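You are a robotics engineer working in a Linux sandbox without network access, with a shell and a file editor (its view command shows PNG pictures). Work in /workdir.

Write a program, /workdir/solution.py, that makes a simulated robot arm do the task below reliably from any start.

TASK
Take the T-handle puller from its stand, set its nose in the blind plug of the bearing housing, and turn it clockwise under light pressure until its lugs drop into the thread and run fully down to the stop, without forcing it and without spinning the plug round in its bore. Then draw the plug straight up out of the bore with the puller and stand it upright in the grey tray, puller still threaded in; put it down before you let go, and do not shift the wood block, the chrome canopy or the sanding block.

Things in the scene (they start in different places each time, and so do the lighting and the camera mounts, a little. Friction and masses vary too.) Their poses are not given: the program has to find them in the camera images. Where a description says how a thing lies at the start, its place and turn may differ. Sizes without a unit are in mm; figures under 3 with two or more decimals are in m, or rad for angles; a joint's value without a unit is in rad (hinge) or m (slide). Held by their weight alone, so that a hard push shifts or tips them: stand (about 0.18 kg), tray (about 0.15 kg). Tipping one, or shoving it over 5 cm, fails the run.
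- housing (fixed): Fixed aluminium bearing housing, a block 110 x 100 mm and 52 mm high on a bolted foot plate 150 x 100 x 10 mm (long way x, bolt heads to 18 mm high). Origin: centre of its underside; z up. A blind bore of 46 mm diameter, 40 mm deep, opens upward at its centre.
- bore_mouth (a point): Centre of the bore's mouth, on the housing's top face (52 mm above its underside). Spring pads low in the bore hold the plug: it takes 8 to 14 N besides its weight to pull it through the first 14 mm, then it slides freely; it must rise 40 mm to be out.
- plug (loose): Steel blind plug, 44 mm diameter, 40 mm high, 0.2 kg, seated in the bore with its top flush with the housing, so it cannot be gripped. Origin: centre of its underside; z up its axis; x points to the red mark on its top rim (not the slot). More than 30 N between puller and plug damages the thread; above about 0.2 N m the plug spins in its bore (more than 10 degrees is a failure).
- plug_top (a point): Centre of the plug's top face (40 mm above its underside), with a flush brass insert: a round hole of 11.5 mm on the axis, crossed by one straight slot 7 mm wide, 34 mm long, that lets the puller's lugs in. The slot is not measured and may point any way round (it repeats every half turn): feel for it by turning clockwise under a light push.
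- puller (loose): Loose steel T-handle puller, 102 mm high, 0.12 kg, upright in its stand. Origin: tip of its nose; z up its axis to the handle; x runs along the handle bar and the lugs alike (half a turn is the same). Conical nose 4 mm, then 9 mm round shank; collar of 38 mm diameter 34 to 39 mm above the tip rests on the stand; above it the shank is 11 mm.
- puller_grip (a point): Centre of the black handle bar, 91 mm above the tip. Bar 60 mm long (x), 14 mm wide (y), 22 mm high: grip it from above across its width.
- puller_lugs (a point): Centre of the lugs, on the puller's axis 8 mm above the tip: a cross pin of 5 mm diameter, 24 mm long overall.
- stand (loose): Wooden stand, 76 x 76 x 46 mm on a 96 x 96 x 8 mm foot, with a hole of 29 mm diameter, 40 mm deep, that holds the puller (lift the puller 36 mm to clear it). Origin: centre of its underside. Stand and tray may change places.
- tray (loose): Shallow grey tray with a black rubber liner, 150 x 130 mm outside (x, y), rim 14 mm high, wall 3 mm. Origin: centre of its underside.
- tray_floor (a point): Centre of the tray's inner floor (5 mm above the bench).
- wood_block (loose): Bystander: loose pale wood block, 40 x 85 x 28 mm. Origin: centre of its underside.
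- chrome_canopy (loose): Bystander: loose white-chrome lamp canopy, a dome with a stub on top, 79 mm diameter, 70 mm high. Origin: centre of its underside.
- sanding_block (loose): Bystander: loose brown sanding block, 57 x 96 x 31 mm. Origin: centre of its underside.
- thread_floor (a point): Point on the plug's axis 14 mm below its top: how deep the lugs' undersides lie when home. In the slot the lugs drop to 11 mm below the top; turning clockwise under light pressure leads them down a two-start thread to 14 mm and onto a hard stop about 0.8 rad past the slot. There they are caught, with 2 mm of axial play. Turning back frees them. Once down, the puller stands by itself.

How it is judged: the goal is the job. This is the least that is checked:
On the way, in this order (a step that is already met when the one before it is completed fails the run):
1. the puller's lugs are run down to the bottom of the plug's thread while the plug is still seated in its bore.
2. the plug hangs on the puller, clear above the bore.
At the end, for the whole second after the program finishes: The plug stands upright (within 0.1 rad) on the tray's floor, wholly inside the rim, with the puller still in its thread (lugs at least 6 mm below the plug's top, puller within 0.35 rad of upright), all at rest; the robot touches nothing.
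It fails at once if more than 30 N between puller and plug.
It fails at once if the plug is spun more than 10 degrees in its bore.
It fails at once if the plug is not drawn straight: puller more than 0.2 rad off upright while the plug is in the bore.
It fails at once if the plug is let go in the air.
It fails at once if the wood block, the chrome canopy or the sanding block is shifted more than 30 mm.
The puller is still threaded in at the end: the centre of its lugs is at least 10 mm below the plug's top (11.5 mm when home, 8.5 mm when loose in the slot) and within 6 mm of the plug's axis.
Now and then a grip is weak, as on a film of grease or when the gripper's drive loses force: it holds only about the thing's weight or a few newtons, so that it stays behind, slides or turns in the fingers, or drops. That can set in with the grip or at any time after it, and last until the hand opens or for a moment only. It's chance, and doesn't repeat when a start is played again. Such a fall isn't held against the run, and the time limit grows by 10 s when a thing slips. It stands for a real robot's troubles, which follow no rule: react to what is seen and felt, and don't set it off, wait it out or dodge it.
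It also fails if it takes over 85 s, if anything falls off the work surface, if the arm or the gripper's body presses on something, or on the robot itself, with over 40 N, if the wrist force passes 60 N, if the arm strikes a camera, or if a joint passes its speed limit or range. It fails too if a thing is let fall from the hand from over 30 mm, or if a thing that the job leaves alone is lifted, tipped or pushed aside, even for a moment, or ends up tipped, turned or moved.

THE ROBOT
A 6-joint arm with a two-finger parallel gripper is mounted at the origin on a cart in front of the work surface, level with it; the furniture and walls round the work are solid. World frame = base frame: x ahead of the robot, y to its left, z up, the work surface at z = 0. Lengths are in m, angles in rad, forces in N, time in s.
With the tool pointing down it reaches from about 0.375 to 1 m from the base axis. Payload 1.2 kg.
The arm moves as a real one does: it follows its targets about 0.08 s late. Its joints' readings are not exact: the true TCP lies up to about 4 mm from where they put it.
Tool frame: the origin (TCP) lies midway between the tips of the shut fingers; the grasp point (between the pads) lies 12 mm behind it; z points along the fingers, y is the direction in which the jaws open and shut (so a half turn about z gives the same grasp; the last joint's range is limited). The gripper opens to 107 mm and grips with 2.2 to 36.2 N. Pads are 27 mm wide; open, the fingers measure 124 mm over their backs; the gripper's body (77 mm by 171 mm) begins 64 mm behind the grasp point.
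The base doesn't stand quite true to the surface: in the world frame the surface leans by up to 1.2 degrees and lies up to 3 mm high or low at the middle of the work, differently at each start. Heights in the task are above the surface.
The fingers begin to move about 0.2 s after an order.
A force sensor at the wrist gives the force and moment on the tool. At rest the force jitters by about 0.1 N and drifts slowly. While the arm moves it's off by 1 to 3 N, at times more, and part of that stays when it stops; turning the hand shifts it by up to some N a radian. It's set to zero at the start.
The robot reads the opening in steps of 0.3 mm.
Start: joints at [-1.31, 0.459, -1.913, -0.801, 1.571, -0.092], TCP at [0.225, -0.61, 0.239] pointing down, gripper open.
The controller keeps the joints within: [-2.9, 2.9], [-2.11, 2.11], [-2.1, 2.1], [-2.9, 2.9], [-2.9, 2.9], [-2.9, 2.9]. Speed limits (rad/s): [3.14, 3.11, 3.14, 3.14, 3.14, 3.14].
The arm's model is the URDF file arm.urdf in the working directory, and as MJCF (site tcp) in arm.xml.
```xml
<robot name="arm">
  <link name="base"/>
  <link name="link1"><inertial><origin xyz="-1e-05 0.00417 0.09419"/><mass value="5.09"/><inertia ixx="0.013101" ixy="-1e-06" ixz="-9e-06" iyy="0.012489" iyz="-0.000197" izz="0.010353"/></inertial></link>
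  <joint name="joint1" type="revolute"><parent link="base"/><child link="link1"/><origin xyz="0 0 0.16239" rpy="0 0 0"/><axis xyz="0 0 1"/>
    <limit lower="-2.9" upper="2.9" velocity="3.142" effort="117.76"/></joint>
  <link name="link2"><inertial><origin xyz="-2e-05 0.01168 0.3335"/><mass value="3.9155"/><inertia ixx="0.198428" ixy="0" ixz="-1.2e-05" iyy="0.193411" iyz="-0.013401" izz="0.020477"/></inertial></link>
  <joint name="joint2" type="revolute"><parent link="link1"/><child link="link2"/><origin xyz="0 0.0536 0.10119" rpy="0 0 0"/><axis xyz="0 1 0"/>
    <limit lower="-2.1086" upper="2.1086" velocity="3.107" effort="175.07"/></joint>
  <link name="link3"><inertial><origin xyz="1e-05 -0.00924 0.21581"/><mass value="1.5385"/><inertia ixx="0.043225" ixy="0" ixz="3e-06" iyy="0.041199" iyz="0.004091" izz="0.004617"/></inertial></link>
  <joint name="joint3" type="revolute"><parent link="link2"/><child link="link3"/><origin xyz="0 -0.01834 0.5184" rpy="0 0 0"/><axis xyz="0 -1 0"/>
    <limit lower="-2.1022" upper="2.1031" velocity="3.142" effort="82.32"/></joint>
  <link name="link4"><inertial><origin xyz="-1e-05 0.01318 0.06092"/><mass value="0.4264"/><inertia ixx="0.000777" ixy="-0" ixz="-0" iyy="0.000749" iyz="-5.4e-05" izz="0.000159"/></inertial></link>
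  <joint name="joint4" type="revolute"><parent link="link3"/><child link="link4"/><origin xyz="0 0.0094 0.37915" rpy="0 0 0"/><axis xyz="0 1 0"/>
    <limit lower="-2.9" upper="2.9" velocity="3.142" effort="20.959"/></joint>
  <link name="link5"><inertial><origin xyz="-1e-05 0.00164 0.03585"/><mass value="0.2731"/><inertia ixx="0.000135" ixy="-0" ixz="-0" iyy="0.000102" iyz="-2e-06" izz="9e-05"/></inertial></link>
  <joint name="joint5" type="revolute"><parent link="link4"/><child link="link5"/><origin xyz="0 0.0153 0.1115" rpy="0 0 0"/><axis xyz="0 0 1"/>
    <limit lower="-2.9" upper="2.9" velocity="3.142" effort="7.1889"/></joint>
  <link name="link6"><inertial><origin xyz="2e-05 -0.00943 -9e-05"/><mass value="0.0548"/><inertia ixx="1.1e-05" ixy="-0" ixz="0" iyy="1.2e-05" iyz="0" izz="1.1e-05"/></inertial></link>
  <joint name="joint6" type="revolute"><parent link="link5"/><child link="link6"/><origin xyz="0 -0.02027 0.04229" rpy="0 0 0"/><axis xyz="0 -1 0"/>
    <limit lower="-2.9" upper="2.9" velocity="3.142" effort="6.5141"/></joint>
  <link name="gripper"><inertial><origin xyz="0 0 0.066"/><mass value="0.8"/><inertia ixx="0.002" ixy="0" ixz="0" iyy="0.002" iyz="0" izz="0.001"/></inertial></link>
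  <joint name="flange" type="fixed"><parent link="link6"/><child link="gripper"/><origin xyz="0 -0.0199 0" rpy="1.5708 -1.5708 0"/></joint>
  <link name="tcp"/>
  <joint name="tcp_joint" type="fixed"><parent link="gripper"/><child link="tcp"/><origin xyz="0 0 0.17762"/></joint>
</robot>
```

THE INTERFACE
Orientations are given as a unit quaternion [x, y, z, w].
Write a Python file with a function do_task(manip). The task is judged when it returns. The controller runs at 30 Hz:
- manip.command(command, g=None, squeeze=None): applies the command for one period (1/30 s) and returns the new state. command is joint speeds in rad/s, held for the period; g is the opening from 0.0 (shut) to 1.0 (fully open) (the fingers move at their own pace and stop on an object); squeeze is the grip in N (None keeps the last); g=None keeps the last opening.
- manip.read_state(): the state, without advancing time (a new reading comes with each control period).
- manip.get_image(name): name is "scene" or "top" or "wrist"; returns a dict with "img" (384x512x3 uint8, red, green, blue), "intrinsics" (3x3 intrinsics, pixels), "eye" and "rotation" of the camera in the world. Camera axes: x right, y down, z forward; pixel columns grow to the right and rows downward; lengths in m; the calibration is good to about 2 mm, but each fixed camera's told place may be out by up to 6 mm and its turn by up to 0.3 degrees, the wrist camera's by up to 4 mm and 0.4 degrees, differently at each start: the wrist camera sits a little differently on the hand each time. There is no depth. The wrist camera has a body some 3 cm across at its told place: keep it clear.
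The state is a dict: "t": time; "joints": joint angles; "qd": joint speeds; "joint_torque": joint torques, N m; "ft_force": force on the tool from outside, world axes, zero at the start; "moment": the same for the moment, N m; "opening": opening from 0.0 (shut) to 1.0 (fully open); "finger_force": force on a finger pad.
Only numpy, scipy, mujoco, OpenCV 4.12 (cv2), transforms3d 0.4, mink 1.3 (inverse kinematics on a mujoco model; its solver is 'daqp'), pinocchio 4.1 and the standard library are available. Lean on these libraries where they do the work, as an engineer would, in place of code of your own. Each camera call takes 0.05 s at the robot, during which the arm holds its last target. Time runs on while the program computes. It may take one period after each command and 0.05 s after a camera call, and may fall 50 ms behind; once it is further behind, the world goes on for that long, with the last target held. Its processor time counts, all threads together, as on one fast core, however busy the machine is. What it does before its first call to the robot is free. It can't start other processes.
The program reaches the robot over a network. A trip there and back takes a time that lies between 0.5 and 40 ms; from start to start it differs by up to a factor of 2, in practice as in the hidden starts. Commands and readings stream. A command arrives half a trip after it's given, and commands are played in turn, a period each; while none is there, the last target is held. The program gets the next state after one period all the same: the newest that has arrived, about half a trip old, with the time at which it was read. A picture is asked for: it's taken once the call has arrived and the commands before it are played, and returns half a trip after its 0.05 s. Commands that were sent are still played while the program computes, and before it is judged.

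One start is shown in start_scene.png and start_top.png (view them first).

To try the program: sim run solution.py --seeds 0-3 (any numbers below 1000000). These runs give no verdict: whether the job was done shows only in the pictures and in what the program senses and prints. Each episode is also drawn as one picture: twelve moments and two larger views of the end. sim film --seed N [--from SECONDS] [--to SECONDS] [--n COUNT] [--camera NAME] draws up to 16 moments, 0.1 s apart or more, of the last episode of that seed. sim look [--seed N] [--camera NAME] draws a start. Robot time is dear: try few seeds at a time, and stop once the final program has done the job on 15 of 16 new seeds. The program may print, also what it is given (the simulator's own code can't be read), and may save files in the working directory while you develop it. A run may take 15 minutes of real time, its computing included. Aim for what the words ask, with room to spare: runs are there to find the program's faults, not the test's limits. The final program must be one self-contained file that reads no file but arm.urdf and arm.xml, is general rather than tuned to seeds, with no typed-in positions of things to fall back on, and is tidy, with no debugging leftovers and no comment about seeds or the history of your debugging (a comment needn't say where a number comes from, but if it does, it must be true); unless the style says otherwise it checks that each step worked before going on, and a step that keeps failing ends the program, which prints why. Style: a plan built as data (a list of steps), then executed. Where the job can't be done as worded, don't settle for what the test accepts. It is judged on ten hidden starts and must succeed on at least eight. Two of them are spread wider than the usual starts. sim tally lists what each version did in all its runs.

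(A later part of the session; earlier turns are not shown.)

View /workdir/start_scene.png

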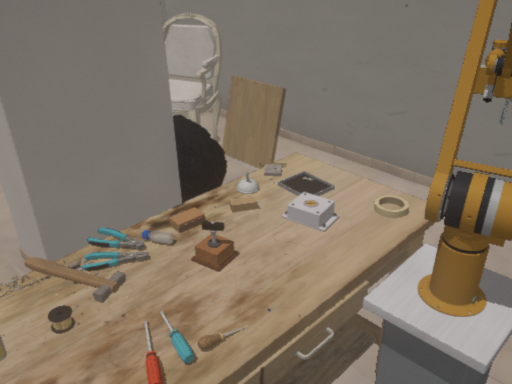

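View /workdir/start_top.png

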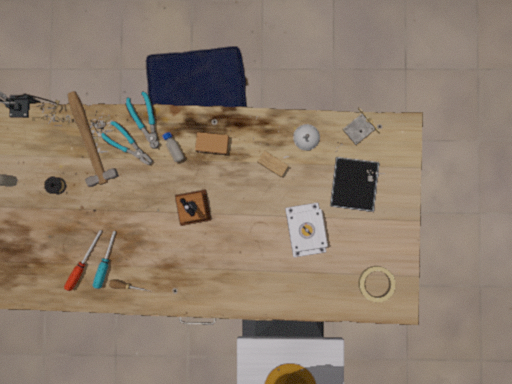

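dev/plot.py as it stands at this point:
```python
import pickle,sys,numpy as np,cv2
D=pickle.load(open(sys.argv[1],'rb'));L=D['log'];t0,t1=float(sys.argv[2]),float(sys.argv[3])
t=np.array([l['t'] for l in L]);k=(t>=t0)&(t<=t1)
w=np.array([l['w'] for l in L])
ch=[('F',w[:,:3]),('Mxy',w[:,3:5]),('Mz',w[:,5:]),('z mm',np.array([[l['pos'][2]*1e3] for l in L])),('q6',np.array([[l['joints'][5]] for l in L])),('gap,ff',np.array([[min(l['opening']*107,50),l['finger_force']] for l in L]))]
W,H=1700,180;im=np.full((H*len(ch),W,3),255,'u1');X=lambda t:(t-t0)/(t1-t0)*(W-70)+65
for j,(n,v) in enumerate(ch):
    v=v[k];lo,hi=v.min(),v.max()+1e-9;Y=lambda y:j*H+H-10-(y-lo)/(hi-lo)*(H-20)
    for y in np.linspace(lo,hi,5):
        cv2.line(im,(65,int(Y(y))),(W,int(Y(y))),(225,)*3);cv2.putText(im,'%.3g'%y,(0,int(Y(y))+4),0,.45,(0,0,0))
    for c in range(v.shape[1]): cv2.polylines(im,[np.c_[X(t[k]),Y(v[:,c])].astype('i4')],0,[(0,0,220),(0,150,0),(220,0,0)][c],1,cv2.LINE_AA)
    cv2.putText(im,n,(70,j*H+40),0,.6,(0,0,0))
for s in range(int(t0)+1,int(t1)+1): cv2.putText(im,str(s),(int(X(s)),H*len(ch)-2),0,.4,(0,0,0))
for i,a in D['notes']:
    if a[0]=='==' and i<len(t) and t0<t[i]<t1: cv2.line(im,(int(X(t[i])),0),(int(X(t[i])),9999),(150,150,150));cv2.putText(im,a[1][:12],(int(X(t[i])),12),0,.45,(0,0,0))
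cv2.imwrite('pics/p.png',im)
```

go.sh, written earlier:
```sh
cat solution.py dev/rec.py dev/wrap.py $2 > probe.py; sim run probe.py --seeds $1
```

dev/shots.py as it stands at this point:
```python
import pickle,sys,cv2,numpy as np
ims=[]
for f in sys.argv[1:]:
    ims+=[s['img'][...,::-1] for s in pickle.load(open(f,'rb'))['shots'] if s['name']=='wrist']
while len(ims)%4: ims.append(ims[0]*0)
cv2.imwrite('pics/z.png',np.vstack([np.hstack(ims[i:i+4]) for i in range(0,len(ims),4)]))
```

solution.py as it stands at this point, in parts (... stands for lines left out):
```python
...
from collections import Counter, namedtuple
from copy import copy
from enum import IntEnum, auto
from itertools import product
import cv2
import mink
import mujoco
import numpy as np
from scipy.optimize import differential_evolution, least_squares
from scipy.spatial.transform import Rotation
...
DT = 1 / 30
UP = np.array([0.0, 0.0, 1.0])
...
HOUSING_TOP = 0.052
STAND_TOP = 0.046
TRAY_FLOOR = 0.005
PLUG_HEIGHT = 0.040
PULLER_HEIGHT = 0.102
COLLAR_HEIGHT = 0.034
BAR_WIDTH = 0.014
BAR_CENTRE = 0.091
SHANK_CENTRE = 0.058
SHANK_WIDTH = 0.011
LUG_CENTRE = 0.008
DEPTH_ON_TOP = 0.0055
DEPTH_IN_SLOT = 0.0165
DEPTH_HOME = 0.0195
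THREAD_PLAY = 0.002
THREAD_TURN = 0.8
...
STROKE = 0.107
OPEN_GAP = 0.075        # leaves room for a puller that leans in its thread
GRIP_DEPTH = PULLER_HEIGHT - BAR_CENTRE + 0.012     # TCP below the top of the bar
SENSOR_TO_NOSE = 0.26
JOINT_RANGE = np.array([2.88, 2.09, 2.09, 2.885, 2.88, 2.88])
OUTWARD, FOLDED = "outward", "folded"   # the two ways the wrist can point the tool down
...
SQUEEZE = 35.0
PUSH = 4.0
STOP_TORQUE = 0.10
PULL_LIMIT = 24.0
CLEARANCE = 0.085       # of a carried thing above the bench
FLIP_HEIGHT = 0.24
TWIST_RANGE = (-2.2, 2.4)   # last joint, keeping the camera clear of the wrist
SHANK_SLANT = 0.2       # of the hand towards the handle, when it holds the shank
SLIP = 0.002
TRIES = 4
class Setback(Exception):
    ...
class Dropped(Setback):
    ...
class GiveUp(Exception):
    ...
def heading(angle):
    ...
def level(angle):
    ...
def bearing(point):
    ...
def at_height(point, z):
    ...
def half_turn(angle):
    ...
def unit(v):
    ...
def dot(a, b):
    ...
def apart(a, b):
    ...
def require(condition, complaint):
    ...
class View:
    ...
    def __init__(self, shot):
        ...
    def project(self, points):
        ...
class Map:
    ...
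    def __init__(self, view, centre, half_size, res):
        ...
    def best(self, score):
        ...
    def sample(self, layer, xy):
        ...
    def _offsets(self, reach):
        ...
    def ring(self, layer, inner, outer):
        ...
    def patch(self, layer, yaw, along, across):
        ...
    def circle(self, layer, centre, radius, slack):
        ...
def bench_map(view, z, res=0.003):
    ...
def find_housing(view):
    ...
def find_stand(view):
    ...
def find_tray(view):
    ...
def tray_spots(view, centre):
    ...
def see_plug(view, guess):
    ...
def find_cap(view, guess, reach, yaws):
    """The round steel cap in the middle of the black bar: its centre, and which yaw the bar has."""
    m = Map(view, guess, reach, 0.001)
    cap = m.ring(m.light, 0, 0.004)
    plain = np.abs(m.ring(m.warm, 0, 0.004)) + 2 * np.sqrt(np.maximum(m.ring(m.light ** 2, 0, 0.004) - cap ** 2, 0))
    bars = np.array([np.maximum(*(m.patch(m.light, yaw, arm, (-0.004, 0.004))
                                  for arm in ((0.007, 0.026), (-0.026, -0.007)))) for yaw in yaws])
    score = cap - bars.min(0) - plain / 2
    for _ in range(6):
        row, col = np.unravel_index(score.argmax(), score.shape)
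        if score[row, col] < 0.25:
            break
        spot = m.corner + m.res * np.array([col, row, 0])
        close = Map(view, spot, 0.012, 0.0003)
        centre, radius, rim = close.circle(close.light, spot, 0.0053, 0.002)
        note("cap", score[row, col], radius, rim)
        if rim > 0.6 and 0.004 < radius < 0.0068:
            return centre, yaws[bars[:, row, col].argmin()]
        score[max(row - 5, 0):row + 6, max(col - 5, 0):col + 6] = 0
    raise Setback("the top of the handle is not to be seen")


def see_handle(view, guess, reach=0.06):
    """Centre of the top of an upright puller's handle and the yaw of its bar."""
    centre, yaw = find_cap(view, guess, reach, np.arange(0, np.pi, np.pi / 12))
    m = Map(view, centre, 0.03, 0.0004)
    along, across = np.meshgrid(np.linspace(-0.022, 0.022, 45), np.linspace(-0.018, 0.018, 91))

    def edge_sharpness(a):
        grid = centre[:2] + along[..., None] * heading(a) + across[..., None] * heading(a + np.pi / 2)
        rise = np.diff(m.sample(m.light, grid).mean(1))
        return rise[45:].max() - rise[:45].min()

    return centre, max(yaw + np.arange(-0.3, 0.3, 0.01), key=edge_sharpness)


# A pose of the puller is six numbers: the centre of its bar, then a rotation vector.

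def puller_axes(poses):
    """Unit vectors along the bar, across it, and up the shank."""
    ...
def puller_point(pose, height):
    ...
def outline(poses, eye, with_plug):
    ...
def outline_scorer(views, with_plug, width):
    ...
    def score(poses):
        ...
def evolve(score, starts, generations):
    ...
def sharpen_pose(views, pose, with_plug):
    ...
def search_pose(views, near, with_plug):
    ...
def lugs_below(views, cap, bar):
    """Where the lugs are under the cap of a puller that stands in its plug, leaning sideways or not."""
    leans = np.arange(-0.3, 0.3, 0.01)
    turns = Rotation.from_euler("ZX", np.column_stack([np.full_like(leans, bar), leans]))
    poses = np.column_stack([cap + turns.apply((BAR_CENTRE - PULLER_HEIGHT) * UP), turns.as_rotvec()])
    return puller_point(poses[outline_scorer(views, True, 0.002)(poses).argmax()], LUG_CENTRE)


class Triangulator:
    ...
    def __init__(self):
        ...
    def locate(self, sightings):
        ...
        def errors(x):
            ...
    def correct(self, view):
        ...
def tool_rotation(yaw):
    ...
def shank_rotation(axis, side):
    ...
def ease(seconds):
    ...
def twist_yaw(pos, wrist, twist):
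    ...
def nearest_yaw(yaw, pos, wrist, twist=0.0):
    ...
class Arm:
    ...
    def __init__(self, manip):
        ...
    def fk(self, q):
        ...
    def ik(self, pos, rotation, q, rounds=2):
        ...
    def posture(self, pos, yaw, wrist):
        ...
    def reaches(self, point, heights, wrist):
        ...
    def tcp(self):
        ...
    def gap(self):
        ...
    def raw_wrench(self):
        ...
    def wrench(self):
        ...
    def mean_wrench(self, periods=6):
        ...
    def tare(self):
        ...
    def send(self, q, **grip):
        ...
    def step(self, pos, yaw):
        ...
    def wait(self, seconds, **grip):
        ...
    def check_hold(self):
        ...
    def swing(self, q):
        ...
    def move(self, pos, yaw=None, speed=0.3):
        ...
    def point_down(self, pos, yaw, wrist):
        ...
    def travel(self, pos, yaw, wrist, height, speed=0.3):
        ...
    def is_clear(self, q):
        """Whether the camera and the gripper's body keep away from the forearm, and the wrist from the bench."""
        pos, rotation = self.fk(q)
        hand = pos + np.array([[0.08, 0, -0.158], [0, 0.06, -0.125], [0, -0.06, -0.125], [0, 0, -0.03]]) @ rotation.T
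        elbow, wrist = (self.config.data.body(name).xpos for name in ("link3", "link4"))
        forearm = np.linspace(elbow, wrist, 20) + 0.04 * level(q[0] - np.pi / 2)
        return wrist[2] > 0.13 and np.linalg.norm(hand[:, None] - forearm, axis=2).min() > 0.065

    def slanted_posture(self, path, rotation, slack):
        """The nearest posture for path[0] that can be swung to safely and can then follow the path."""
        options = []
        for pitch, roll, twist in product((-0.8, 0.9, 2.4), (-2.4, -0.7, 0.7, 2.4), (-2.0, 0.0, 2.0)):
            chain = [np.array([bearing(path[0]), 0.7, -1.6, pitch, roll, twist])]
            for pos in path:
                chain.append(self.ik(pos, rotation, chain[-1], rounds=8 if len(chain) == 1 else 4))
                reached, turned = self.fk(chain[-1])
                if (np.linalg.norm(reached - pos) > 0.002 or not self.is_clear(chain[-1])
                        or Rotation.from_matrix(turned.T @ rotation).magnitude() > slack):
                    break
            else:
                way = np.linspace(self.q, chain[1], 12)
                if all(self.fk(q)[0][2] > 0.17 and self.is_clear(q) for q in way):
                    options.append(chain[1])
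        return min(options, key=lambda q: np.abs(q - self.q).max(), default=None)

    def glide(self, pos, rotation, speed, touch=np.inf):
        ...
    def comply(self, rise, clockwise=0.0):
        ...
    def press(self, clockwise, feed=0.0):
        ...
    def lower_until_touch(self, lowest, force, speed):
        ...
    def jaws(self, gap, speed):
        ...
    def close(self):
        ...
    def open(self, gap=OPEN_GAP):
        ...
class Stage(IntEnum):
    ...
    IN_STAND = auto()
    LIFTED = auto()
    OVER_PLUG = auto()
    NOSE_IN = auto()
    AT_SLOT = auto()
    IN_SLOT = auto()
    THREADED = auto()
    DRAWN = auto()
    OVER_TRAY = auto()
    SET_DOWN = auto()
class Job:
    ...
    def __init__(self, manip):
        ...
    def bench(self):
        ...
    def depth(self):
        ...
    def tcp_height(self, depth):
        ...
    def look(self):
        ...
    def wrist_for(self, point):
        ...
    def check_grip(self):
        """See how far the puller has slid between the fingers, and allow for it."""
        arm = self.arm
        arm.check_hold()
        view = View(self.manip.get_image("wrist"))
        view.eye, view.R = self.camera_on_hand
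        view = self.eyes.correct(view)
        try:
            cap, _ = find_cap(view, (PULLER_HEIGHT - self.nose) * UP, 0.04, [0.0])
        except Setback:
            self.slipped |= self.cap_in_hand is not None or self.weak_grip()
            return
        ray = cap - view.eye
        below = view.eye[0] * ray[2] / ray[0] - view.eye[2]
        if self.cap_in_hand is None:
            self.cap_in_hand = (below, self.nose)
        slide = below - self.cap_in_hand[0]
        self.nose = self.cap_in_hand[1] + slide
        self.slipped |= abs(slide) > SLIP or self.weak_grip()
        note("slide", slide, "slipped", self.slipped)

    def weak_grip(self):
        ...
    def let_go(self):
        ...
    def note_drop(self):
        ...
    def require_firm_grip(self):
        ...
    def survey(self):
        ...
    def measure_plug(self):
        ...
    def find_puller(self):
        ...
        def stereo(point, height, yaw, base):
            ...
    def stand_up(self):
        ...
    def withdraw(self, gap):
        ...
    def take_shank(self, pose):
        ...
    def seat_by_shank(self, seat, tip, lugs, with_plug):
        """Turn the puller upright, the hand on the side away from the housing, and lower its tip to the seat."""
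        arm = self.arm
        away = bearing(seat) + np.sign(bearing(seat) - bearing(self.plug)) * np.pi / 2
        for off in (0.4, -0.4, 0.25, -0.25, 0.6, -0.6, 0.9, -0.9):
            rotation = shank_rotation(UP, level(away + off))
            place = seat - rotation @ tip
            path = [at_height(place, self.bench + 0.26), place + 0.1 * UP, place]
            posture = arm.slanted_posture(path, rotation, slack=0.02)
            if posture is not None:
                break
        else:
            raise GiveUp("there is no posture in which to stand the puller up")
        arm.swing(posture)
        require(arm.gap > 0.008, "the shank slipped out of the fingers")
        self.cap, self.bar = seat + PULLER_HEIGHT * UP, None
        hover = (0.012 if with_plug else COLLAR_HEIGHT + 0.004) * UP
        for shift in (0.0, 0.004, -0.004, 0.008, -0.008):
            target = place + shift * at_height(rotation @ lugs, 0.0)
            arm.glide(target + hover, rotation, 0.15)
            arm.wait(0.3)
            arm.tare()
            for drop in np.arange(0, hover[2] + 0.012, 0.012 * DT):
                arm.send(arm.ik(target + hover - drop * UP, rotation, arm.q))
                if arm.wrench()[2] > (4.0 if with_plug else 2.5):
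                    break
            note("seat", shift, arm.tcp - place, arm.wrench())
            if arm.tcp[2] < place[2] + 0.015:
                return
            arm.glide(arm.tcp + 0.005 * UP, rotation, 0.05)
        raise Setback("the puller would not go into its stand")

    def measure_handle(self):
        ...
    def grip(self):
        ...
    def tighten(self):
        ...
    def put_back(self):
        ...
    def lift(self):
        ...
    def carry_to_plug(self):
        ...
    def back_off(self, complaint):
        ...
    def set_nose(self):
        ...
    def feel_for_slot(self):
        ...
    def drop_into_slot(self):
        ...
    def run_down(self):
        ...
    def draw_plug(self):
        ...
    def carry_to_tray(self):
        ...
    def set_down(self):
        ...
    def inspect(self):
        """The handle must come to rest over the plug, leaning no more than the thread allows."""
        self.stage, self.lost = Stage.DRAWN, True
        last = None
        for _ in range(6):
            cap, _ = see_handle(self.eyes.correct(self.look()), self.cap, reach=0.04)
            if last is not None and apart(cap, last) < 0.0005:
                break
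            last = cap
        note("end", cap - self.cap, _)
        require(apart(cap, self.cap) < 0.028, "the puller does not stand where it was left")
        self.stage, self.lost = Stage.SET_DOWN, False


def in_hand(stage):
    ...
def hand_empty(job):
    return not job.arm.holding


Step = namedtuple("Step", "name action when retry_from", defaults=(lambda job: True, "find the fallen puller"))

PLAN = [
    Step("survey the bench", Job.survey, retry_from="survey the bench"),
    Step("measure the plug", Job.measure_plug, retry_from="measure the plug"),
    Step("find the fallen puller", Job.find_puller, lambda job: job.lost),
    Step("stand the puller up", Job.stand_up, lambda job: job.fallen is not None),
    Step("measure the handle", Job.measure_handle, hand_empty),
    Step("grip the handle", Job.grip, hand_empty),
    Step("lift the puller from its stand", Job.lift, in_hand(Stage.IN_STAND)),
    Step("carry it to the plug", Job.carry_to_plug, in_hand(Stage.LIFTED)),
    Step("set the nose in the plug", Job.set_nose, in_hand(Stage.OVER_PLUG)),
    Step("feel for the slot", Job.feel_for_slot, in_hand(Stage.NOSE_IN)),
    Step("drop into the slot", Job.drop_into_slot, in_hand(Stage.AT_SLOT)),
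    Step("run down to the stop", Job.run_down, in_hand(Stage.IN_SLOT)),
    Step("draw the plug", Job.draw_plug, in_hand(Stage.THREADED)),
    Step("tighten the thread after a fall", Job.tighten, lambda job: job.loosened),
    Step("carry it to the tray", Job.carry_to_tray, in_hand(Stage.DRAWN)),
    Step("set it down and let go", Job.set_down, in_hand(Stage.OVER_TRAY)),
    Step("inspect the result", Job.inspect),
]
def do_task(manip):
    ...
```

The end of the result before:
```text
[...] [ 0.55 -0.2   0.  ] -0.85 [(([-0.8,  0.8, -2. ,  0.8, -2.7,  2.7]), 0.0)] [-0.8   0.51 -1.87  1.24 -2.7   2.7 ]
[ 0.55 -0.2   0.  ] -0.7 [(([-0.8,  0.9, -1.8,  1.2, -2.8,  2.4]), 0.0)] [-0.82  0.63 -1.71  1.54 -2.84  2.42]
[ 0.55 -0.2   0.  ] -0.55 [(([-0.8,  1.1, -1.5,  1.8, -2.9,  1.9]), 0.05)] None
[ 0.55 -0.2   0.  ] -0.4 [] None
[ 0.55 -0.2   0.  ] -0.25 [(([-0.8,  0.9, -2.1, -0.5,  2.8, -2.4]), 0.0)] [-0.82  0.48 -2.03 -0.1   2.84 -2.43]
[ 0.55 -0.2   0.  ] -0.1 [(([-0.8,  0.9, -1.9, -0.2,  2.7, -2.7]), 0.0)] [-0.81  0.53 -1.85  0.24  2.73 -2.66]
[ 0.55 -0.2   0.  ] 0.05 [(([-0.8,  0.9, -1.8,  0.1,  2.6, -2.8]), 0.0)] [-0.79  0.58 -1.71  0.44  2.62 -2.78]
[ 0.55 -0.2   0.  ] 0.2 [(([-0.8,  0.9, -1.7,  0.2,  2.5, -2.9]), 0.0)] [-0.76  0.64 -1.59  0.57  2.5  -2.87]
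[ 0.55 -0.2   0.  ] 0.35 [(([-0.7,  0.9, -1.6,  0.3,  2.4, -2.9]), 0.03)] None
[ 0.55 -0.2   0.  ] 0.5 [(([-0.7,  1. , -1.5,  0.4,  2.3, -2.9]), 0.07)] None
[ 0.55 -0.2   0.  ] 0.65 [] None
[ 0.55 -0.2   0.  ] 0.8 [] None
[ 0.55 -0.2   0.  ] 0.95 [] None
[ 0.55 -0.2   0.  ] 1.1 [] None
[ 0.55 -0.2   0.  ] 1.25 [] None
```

```bash
cd /workdir; python3 - <<'E'
exec(open('dev/ed.py').read())
rep("for off in (0.4, -0.4, 0.25, -0.25, 0.6, -0.6, 0.9, -0.9):","for slack, off in product((0.02, 0.09), (0.4, 0.2, 0.05, -0.1, -0.25, -0.4, -0.55, -0.7, -0.85, 0.6)):")
rep("rotation, slack=0.02)","rotation, slack)")
rep('''to stand the puller up")
''','''to stand the puller up")
        rotation = arm.fk(arm.ik(place, rotation, posture, rounds=10))[1]
        place = seat - rotation @ tip
''')
save()
E
sh dev/go.sh 8 dev/i_a.py; sh dev/go.sh 11 dev/i_b.py
```

```text
seed 8: stopped at 85.00 s: out of time (85.0 s, 1.01 s of it while the program computed)
  peaks (forces smoothed over 0.04 s; joint_speed as a share of its limit): {'wrist_N': 12.56, 'joint_speed': 0.77}
  printed:
    0.0 survey [0.537 0.043 0.052] [0.42  0.343 0.046] [ 0.496 -0.164  0.005] folded folded folded
    9.5 located [0.5394 0.0471 0.0557] mount [ 0.0001  0.0002  0.0002  0.0004 -0.0001 -0.    ] miss 0.0689
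    13.9 located [0.4154 0.346  0.1186] mount [ 0.0007 -0.0012  0.0004  0.0008  0.0001  0.0001] miss 0.3116
    19.4 s, carry it to the plug: the puller slipped out of the fingers
    24.3 search [0.9788 0.7588 0.5798 0.5676 0.6567 0.6156 0.5744]
    27.3 pose 0.8873 [0.5331 0.1165 0.0154] [ 0.2355 -0.9668 -0.0994] [ 0.9697  0.2406 -0.0424]
    34.5 shank 0.0102 [0.0005 0.     0.0003] [-0.0773  0.2099  0.2454  0.0181  0.0214 -0.0229]
    42.4 seat 0.0 [ 0.0002  0.0003 -0.0016] [-1.102   1.8804  4.0127 -0.2655 -0.6369  0.2419]
    49.5 located [0.4158 0.3462 0.1188] mount [ 0.0007 -0.0012  0.0004  0.0008  0.0001  0.0001] miss 0.0246
    58.2 depth 0.005 [-0.1124 -0.0723  5.2545  0.0094 -0.0103  0.0119]
    59.8 slot felt at -0.15 0.006
    61.7 depth 0.0161 [-0.1532  0.0825  2.8175  0.0142 -0.0628 -0.0039]
    67.3 turned 0.845 depth 0.0188 0.0139 [-1.2011 -0.1258  1.2015 -0.0196  0.255   0.0979]
    69.6 slide -0.046 slipped True
    71.5 s, draw the plug: the grip gave way
    73.8 located [0.5245 0.0392 0.1517] mount [ 0.0006 -0.0013  0.0008  0.0009  0.0002 -0.0002] miss 0.4163
    79.4 weight 3.1388
    84.3 set down 0.0016 8.4916
seed 8 drawn, picture: /workdir/pics/film_15_8.png
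1 run
seed 11: ran (58.3 s, 0.95 s of it while the program computed)
  peaks (forces smoothed over 0.04 s; joint_speed as a share of its limit): {'wrist_N': 11.98, 'joint_speed': 0.76}
  printed:
    0.0 survey [0.483 0.091 0.052] [ 0.486 -0.173  0.046] [0.504 0.296 0.005] folded folded folded
    9.4 located [0.4879 0.0953 0.0497] mount [ 0.0012 -0.0015  0.001  -0.0019 -0.0019 -0.0006] miss 0.2409
    13.2 located [ 0.4937 -0.1695  0.1145] mount [ 0.0012 -0.0017  0.0016 -0.0018 -0.0019 -0.0006] miss 0.1898
    21.4 depth 0.0049 [-0.1728  0.003   4.4878 -0.0006  0.0008 -0.0086]
    23.1 slot felt at -0.1583 0.006
    24.9 depth 0.0162 [ 0.3504 -0.281   2.7465  0.0161 -0.0975 -0.0004]
    30.5 turned 0.8462 depth 0.0189 0.0141 [-0.0743  0.0887  3.6831 -0.0271  0.0114  0.1129]
    34.3 weight 1.7416
    36.0 s, carry it to the tray: the puller slipped out of the fingers
    40.9 search [0.7246 0.8842 0.5837 0.5086 0.5573 0.564  0.5516]
    43.3 pose 0.8232 [0.4929 0.1898 0.1065] [-0.0817 -0.1394  0.9869] [ 0.8998 -0.4362  0.0128]
    45.9 located [0.4911 0.1875 0.1189] mount [ 0.0013 -0.0018  0.0022 -0.0018 -0.0019 -0.0006] miss 0.3757
    45.9 lugs [ 0.0098  0.0201 -0.0913]
    49.7 tightened -0.59 [ 0.0662 -0.1678  5.767  -0.0818 -0.0334  0.0604]
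    54.3 set down 0.0005 8.0946
    56.8 end [0.0092 0.0132 0.    ] 1.549
    Done after 56.8 s.
    saved data/run_493561.pkl
seed 11 drawn, picture: /workdir/pics/film_16_11.png
1 run
```

View /workdir/pics/film_15_8.png

```bash
cd /workdir; sim film --seed 8 --from 67 --to 76 --n 16 --camera wrist; python3 dev/plot.py data/run_493561.pkl 43 57;  sim film --seed 11 --from 45 --to 57 --n 16 --camera wrist
```

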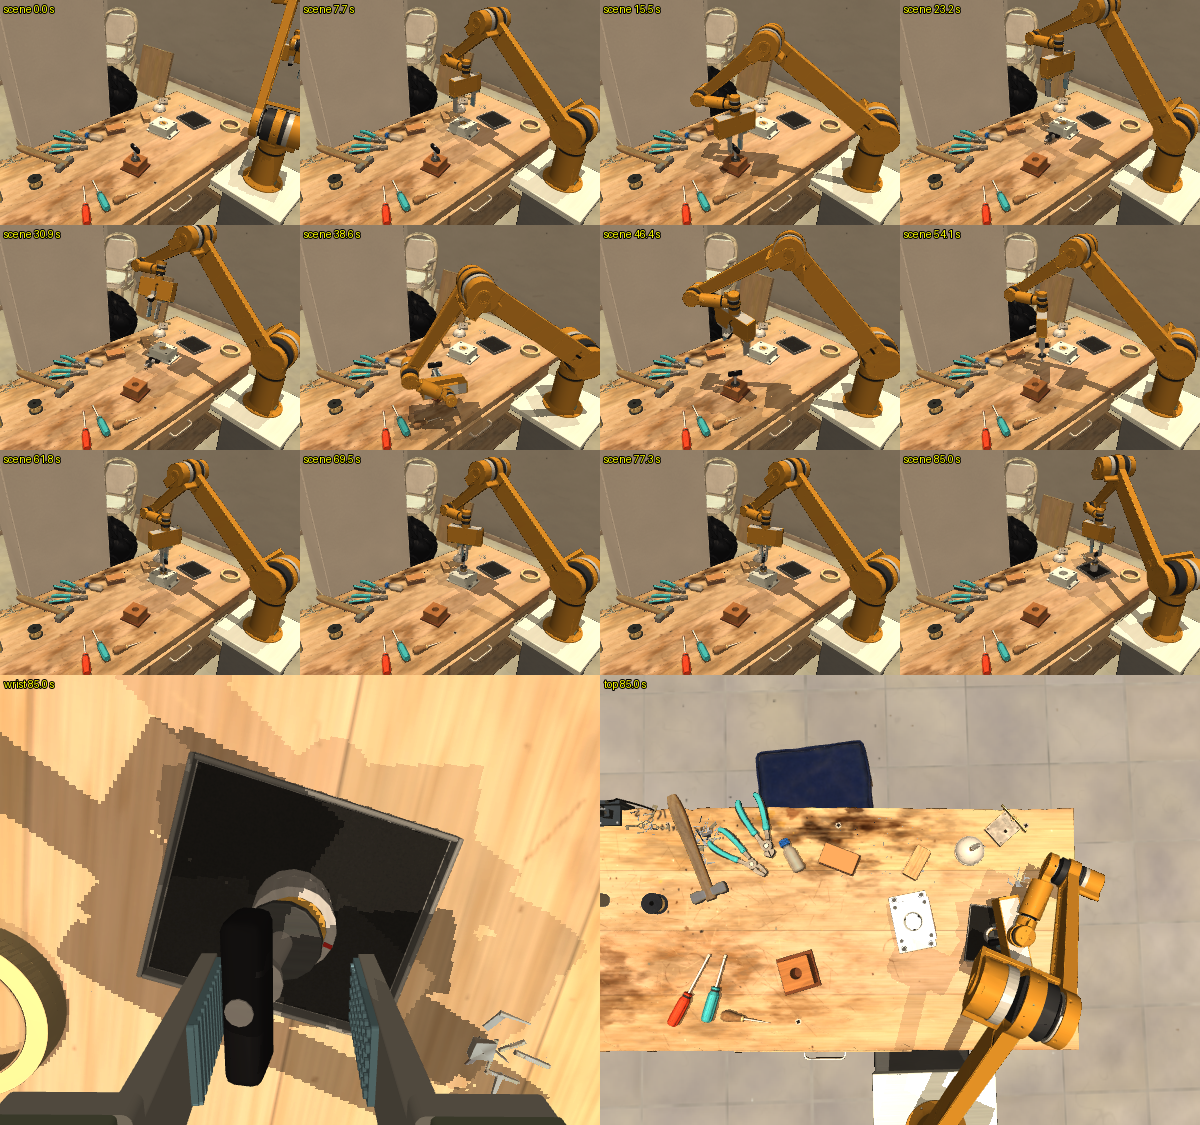

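```text
picture: /workdir/pics/part_0_8.png
picture: /workdir/pics/part_1_11.png
```

View /workdir/pics/part_0_8.png

View /workdir/pics/part_1_11.png

View /workdir/pics/p.png

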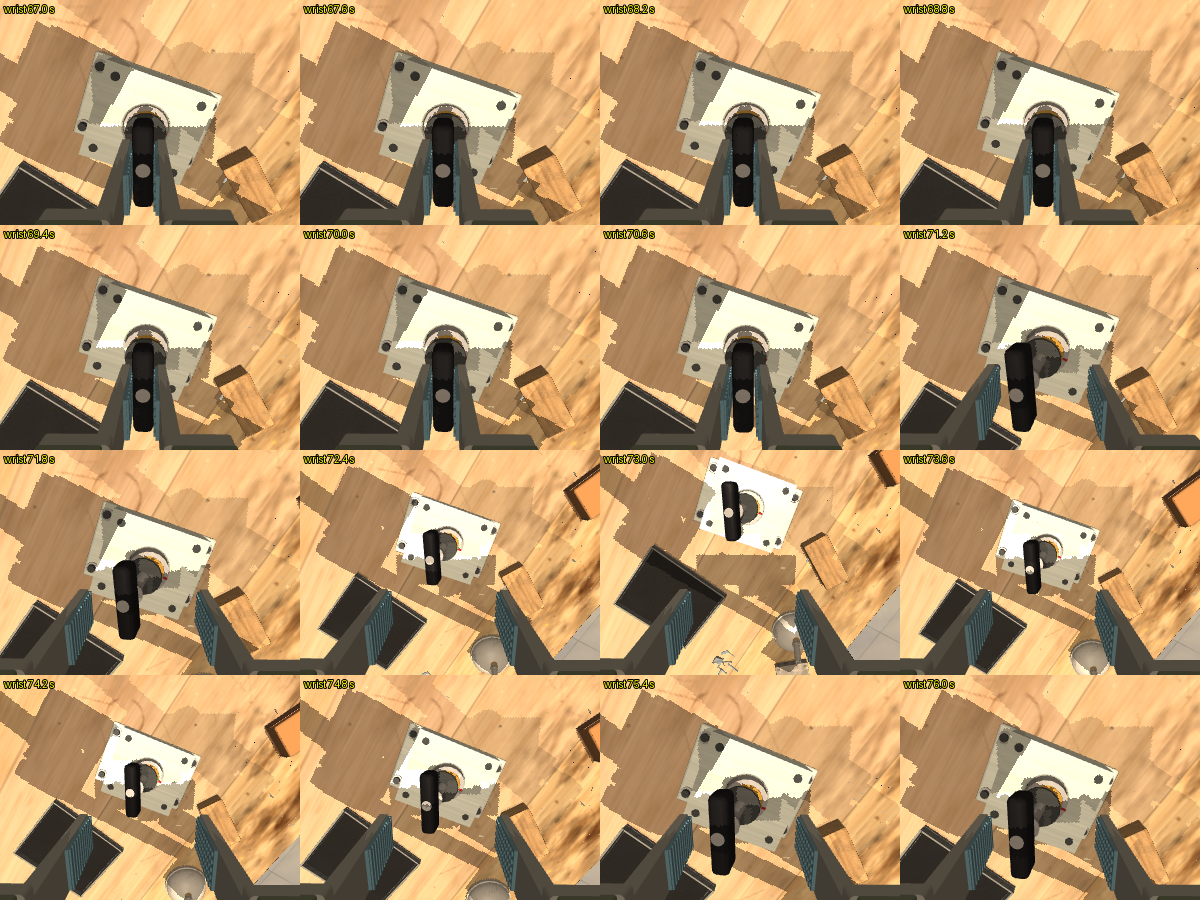

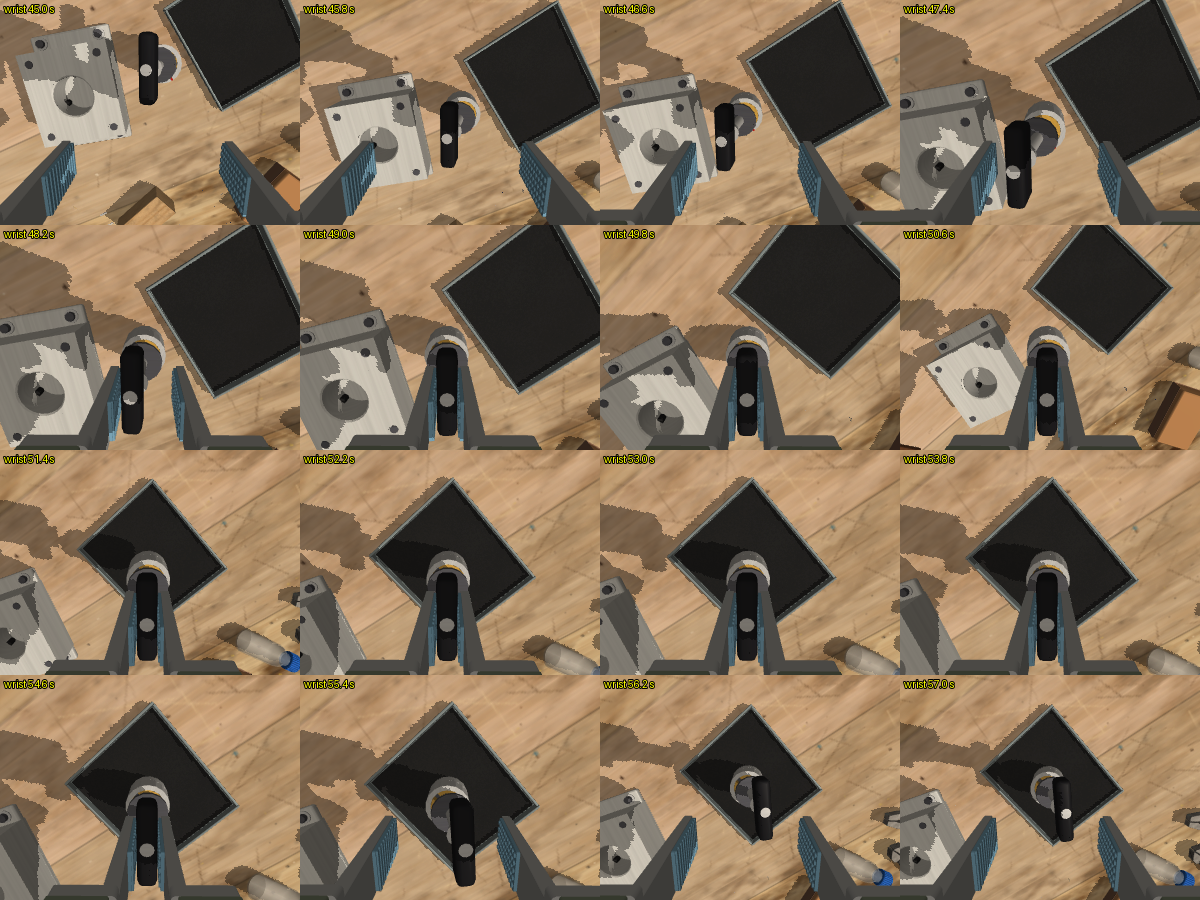

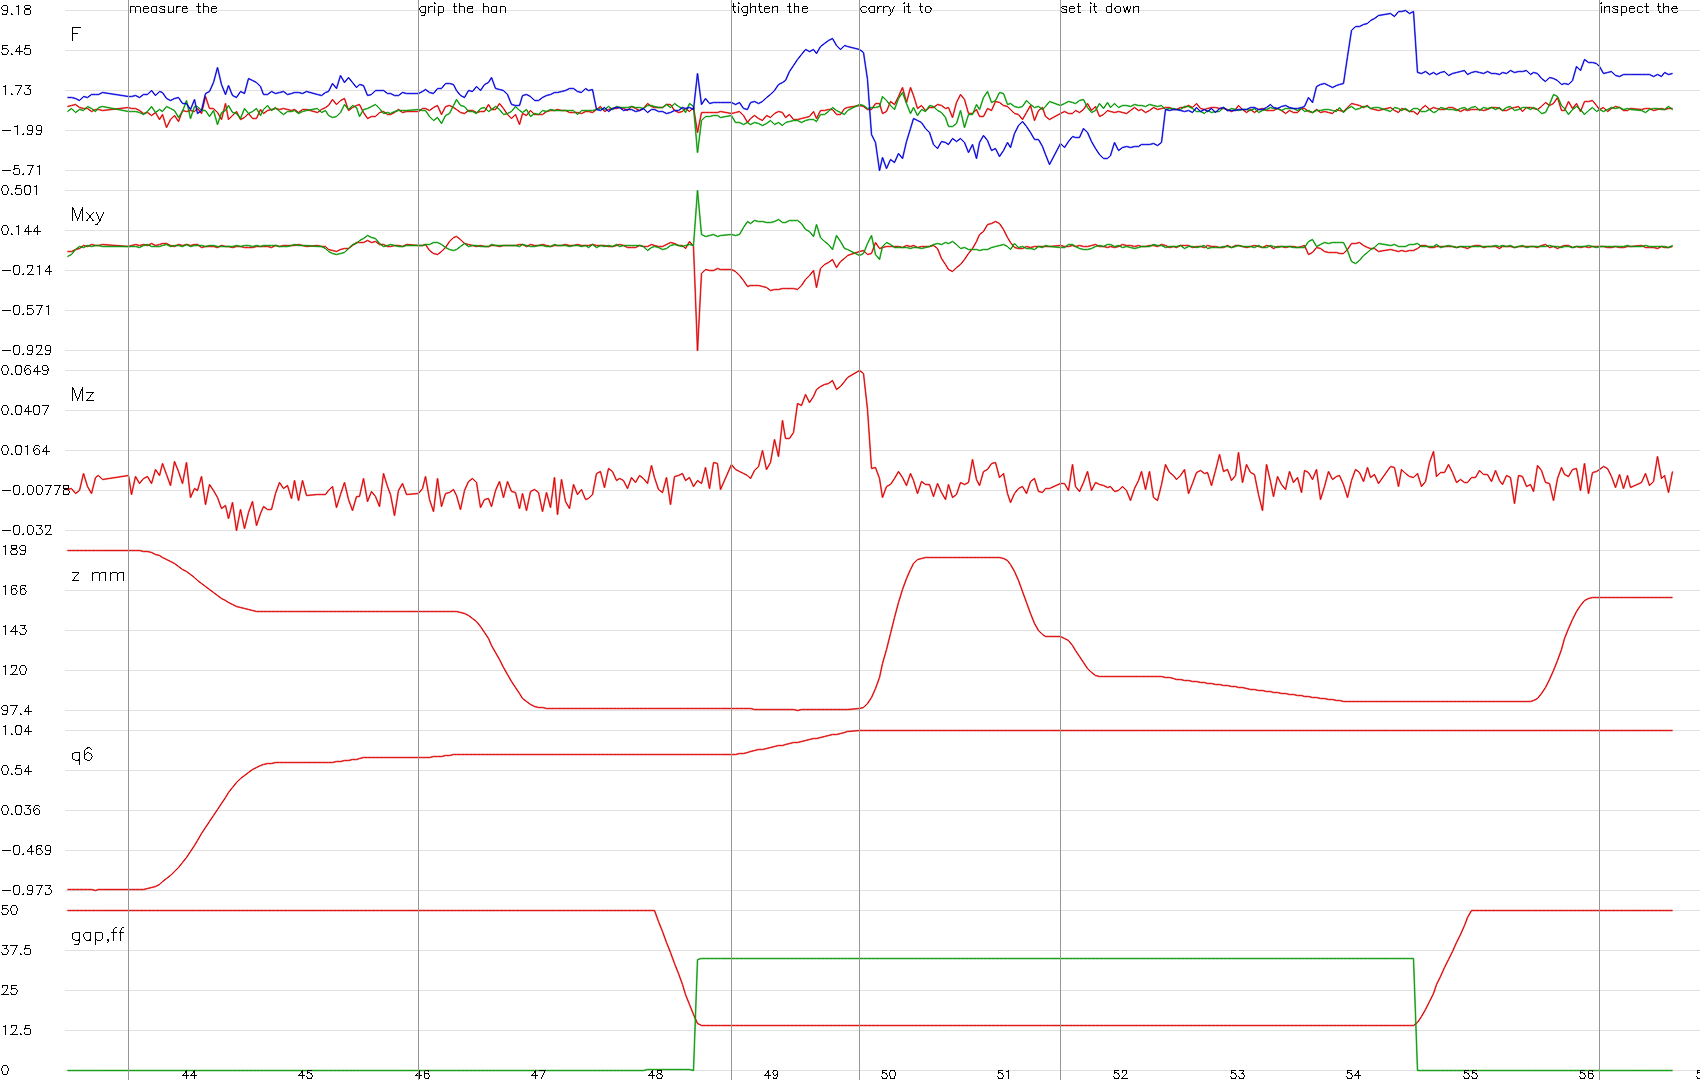

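```bash
cd /workdir; python3 - <<'E'
exec(open('dev/ed.py').read())
rep('''    m = Map(view, guess, reach, 0.001)
    cap =''','''    margin = 28     # cells about the area searched, to hold the bar
    m = Map(view, guess, np.add(reach, margin * 0.001), 0.001)
    cap =''')
rep('''    score = cap - bars.min(0) - plain / 2
''','''    score = np.pad((cap - bars.min(0) - plain / 2)[margin:-margin, margin:-margin], margin)
''')
rep("* UP, 0.04, [0.0])","* UP, (0.016, 0.004), [0.0])")
rep("def see_handle(view, guess, reach=0.06):","def see_handle(view, guess, reach=0.04):")
rep("self.cap, reach=0.04)","self.cap, reach=0.03)")
rep("np.arange(-0.3, 0.3, 0.01)\n    turns","np.linspace(-0.2, 0.2, 41)\n    turns")
save()
E
cat > dev/i_w.py <<'E'

def _weak(name):
    k=[s.name for s in PLAN].index(name); act=PLAN[k].action; done=[0]
    def action(job):
        if not done[0]: done[0]=1; job.arm.send(job.arm.q,squeeze=2.2)
        act(job)
    PLAN[k]=PLAN[k]._replace(action=action)
for n in ("set the nose in the plug","run down to the stop","draw the plug","set it down and let go"): _weak(n)
E
cat > dev/i_f.py <<'E'

_r=Arm.reaches
Arm.reaches=lambda s,p,h,w: _r(s,p,h,w) and (w==OUTWARD or np.hypot(p[0],p[1])<0.635)
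E
sh dev/go.sh 5 dev/i_w.py; sh dev/go.sh 4 dev/i_f.py;  (cat dev/inj2.py; echo '_inject("carry it to the tray",0.55)') > dev/i_b.py; sh dev/go.sh 16 dev/i_b.py
for s in $(seq 24 71); do p=$(sim look --seed $s --camera top | awk '{print $2}'); mv $p data/top_$s.png; done
```

```text
seed 5: ran (81.98 s, 1.66 s of it while the program computed)
  peaks (forces smoothed over 0.04 s; joint_speed as a share of its limit): {'wrist_N': 12.43, 'joint_speed': 0.77}
  printed:
    0.0 survey [ 0.543 -0.014  0.052] [0.564 0.235 0.046] [ 0.512 -0.28   0.005] folded folded folded
    9.5 located [ 0.5449 -0.0135  0.0504] mount [-0.002  -0.0008 -0.0001 -0.0013  0.003   0.0009] miss 0.2766
    13.6 located [0.5654 0.2327 0.1177] mount [-0.001  -0.0007  0.0004 -0.0014  0.0034  0.001 ] miss 0.3553
    21.8 slide 0.0 slipped True
    21.8 depth 0.005 [-0.4247 -0.1791  4.6258 -0.0213  0.022   0.0047]
    23.2 slide -0.0003 slipped True
    23.5 slide -0.0003 slipped True
    23.5 slot felt at -0.1583 0.006
    25.7 slide -0.0022 slipped True
    25.7 depth 0.0153 [-0.153   0.1698  1.6835  0.0155  0.0082 -0.0187]
    25.7 slide -0.0024 slipped True
    27.0 s, drop into the slot: the grip gave way
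    29.2 located [ 0.5493 -0.0047  0.1409] mount [-0.0117  0.0137 -0.0601 -0.0045  0.0005 -0.    ] miss 32.833
    29.2 s, measure the handle: the views disagree
    32.6 search [0.8341 0.8331 0.4931 0.6016 0.3797 0.4422 0.6862]
    35.4 pose 0.7749 [0.5543 0.0009 0.1229] [0.0807 0.1914 0.9782] [ 0.905  -0.4254  0.0086]
    37.4 located [0.5547 0.0026 0.1346] mount [-0.001  -0.0006  0.0001 -0.0014  0.0034  0.001 ] miss 0.1215
    40.2 slide -0.0 slipped True
    41.5 s, run down to the stop: the grip gave way
    43.6 located [ 0.5518 -0.005   0.1294] mount [-0.0105  0.0101 -0.0441 -0.0037  0.001  -0.0001] miss 32.8775
    43.6 s, measure the handle: the views disagree
    47.5 search [0.8853 0.6211 0.8924 0.5677 0.6407 0.6006 0.6202]
    51.1 pose 0.7241 [ 0.5539 -0.      0.123 ] [0.0698 0.1696 0.983 ] [ 0.878  -0.4783  0.0202]
    53.4 located [0.5559 0.0013 0.1343] mount [-0.0011 -0.0006  0.     -0.0014  0.0034  0.001 ] miss 0.0905
    61.1 turned 0.8394 depth 0.0186 0.0136 [-0.89   -0.5762  6.0372 -0.1833  0.1738  0.1039]
    62.2 slide 0.0052 slipped True
    63.8 s, draw the plug: the grip gave way
    65.9 located [ 0.5602 -0.0081  0.1325] mount [-0.001  -0.0006  0.0001 -0.0014  0.0034  0.001 ] miss 0.0666
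    72.2 weight 3.1818
    78.0 set down -0.0031 6.413
    78.0 slide 0.0004 slipped True
    80.5 end [ 0.0175 -0.0015  0.    ] 1.5708
    Done after 80.5 s.
    saved data/run_504011.pkl
seed 5 drawn, picture: /workdir/pics/film_17_5.png
1 run
seed 4: ran (48.75 s, 0.36 s of it while the program computed)
  peaks (forces smoothed over 0.04 s; joint_speed as a share of its limit): {'wrist_N': 14.91, 'joint_speed': 0.76}
  printed:
    0.0 survey [ 0.672 -0.026  0.052] [0.456 0.322 0.046] [ 0.468 -0.22   0.005] outward folded folded
    8.5 located [ 0.6792 -0.0247  0.0539] mount [-0.0008 -0.0007  0.0022 -0.0002  0.0011  0.0003] miss 0.6296
    14.7 located [0.4614 0.3227 0.1182] mount [-0.0008 -0.0011  0.0041 -0.0001  0.0011  0.0004] miss 0.5964
    25.3 depth 0.0048 [-1.4565  0.2786  4.5256  0.051   0.3466 -0.008 ]
    26.8 slot felt at -0.1917 0.0058
    28.9 depth 0.0157 [-1.0454 -0.1481  2.6066 -0.0329  0.3145  0.0012]
    34.6 turned 0.8595 depth 0.0187 0.0139 [ 1.1721  0.7263  4.9994  0.3069 -0.2036  0.1054]
    38.3 weight 1.5567
    44.7 set down 0.0039 8.6721
    47.2 end [ 0.0011 -0.0008  0.    ] 0.2918
    Done after 47.2 s.
    saved data/run_545444.pkl
seed 4 drawn, picture: /workdir/pics/film_18_4.png
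1 run
seed 16: stopped at 48.88 s: the force at the wrist passed 60 N (48.88 s, 0.99 s of it while the program computed)
  peaks (forces smoothed over 0.04 s; joint_speed as a share of its limit): {'wrist_N': 62.54, 'joint_speed': 0.76}
  printed:
    0.0 survey [0.45  0.109 0.052] [ 0.567 -0.251  0.046] [0.432 0.336 0.005] folded folded folded
    9.4 located [0.4526 0.1156 0.0593] mount [ 0.0007 -0.0001  0.0005  0.     -0.0011 -0.0003] miss 0.1186
    13.7 located [ 0.573  -0.2404  0.125 ] mount [ 0.0014 -0.0006  0.0012  0.0001 -0.0009 -0.0001] miss 0.493
    22.5 depth 0.0052 [-0.1899  0.0825  4.6952  0.0143 -0.0335  0.0033]
    24.3 slot felt at -0.1083 0.0063
    26.1 depth 0.0163 [ 0.047   0.0562  2.6457  0.1079 -0.0041 -0.0079]
    31.7 turned 0.8453 depth 0.0191 0.014 [ 0.8573 -0.4453  3.5536  0.0224 -0.1475  0.1102]
    35.5 weight 2.1346
    37.4 s, carry it to the tray: the puller slipped out of the fingers
    42.5 search [0.268  0.641  0.6633 0.6712 0.5372 0.6602 0.4484]
    45.0 pose 0.4677 [0.4901 0.3001 0.1113] [ 0.6779 -0.0695  0.7319] [ 0.7273 -0.0822 -0.6814]
seed 16 drawn, picture: /workdir/pics/film_19_16.png
1 run
```

View /workdir/pics/film_19_16.png

```bash
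cd /workdir; ls -t data/*.pkl | head -4; cp data/run_504011.pkl data/keep/; python3 - <<'E'
exec(open('solution.py').read())
import pickle
note=lambda *a: print('   ',a)
np.set_printoptions(precision=4,suppress=True)
D=pickle.load(open('data/run_504011.pkl','rb'))
S=[s for s in D['shots'] if s['name']=='wrist' and (27<s['state']['t']<29.4 or 41.5<s['state']['t']<43.7)]
ims=[]
for s in S:
    v=View(s); c,b=see_handle(v,np.array([.545,-.0135,.136])); print(c,b)
    im=s['img'][...,::-1].copy(); cv2.circle(im,tuple(v.project(c).astype(int)),2,(0,255,0),-1); ims.append(im)
cv2.imwrite('pics/z.png',np.hstack(ims))
E
```

View /workdir/pics/z.png

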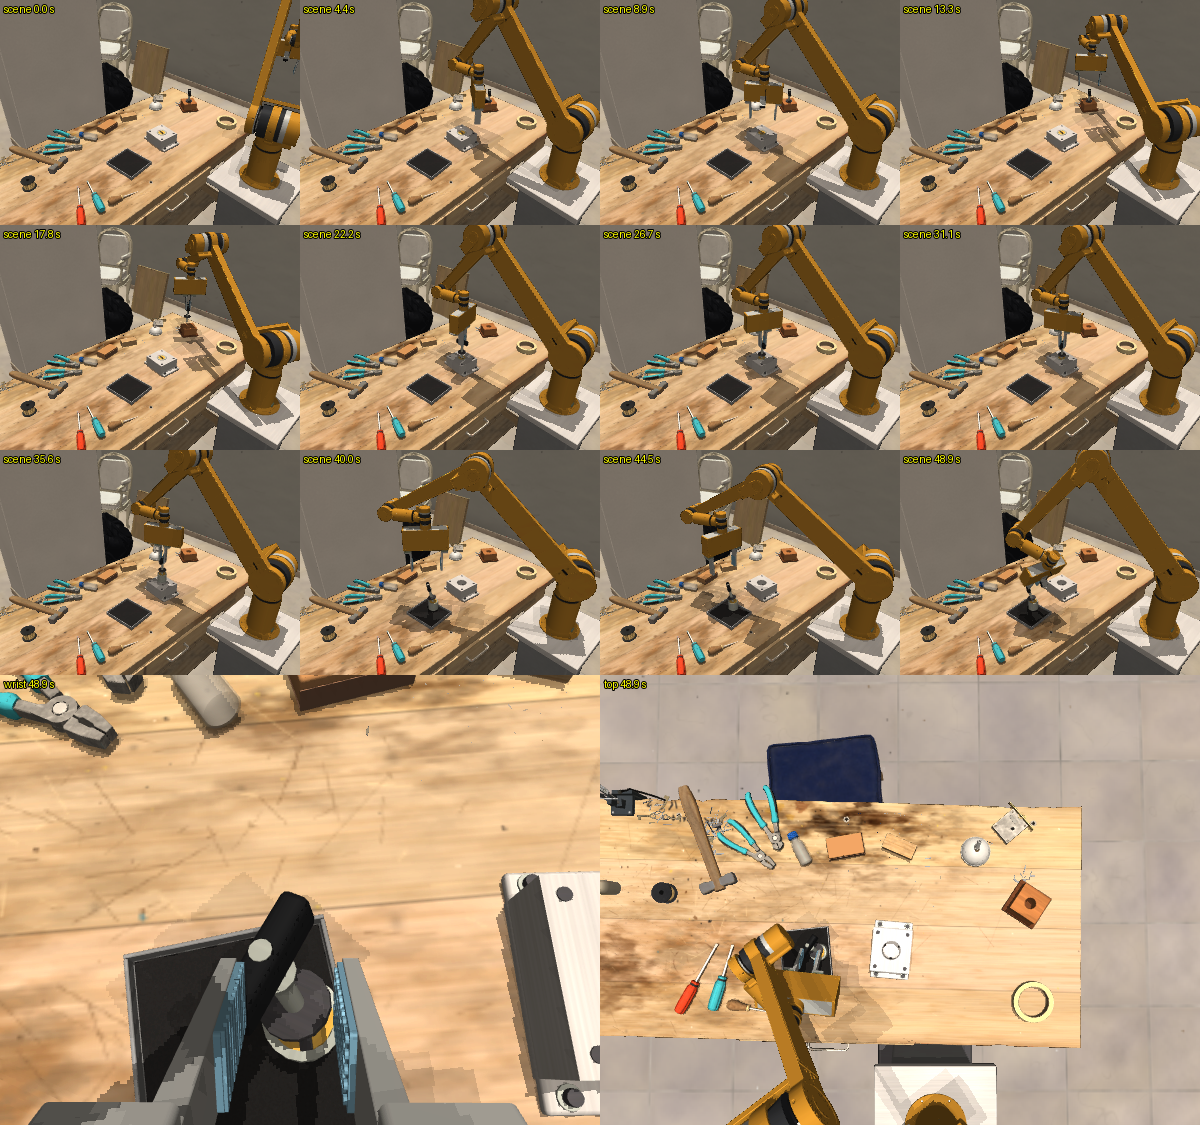

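```text
data/run_545444.pkl
data/run_504011.pkl
data/run_493561.pkl
data/run_535509.pkl
    ('cap', np.float32(1.3116696), np.float64(0.0050053771231408015), np.float64(0.9166666666666666))
[0.5515 0.0051 0.136 ] 2.7079938779914943
    ('cap', np.float32(1.5086324), np.float64(0.0058216900847221295), np.float64(0.7361111111111112))
[ 0.5461 -0.0103  0.136 ] 0.06000000000000033
    ('cap', np.float32(1.3889194), np.float64(0.005009137618712101), np.float64(0.9305555555555556))
[0.5529 0.0042 0.136 ] 2.6379938779914944
    ('cap', np.float32(1.3962961), np.float64(0.005015946079221034), np.float64(0.6666666666666666))
[ 0.5435 -0.0081  0.136 ] -0.2099999999999999
```

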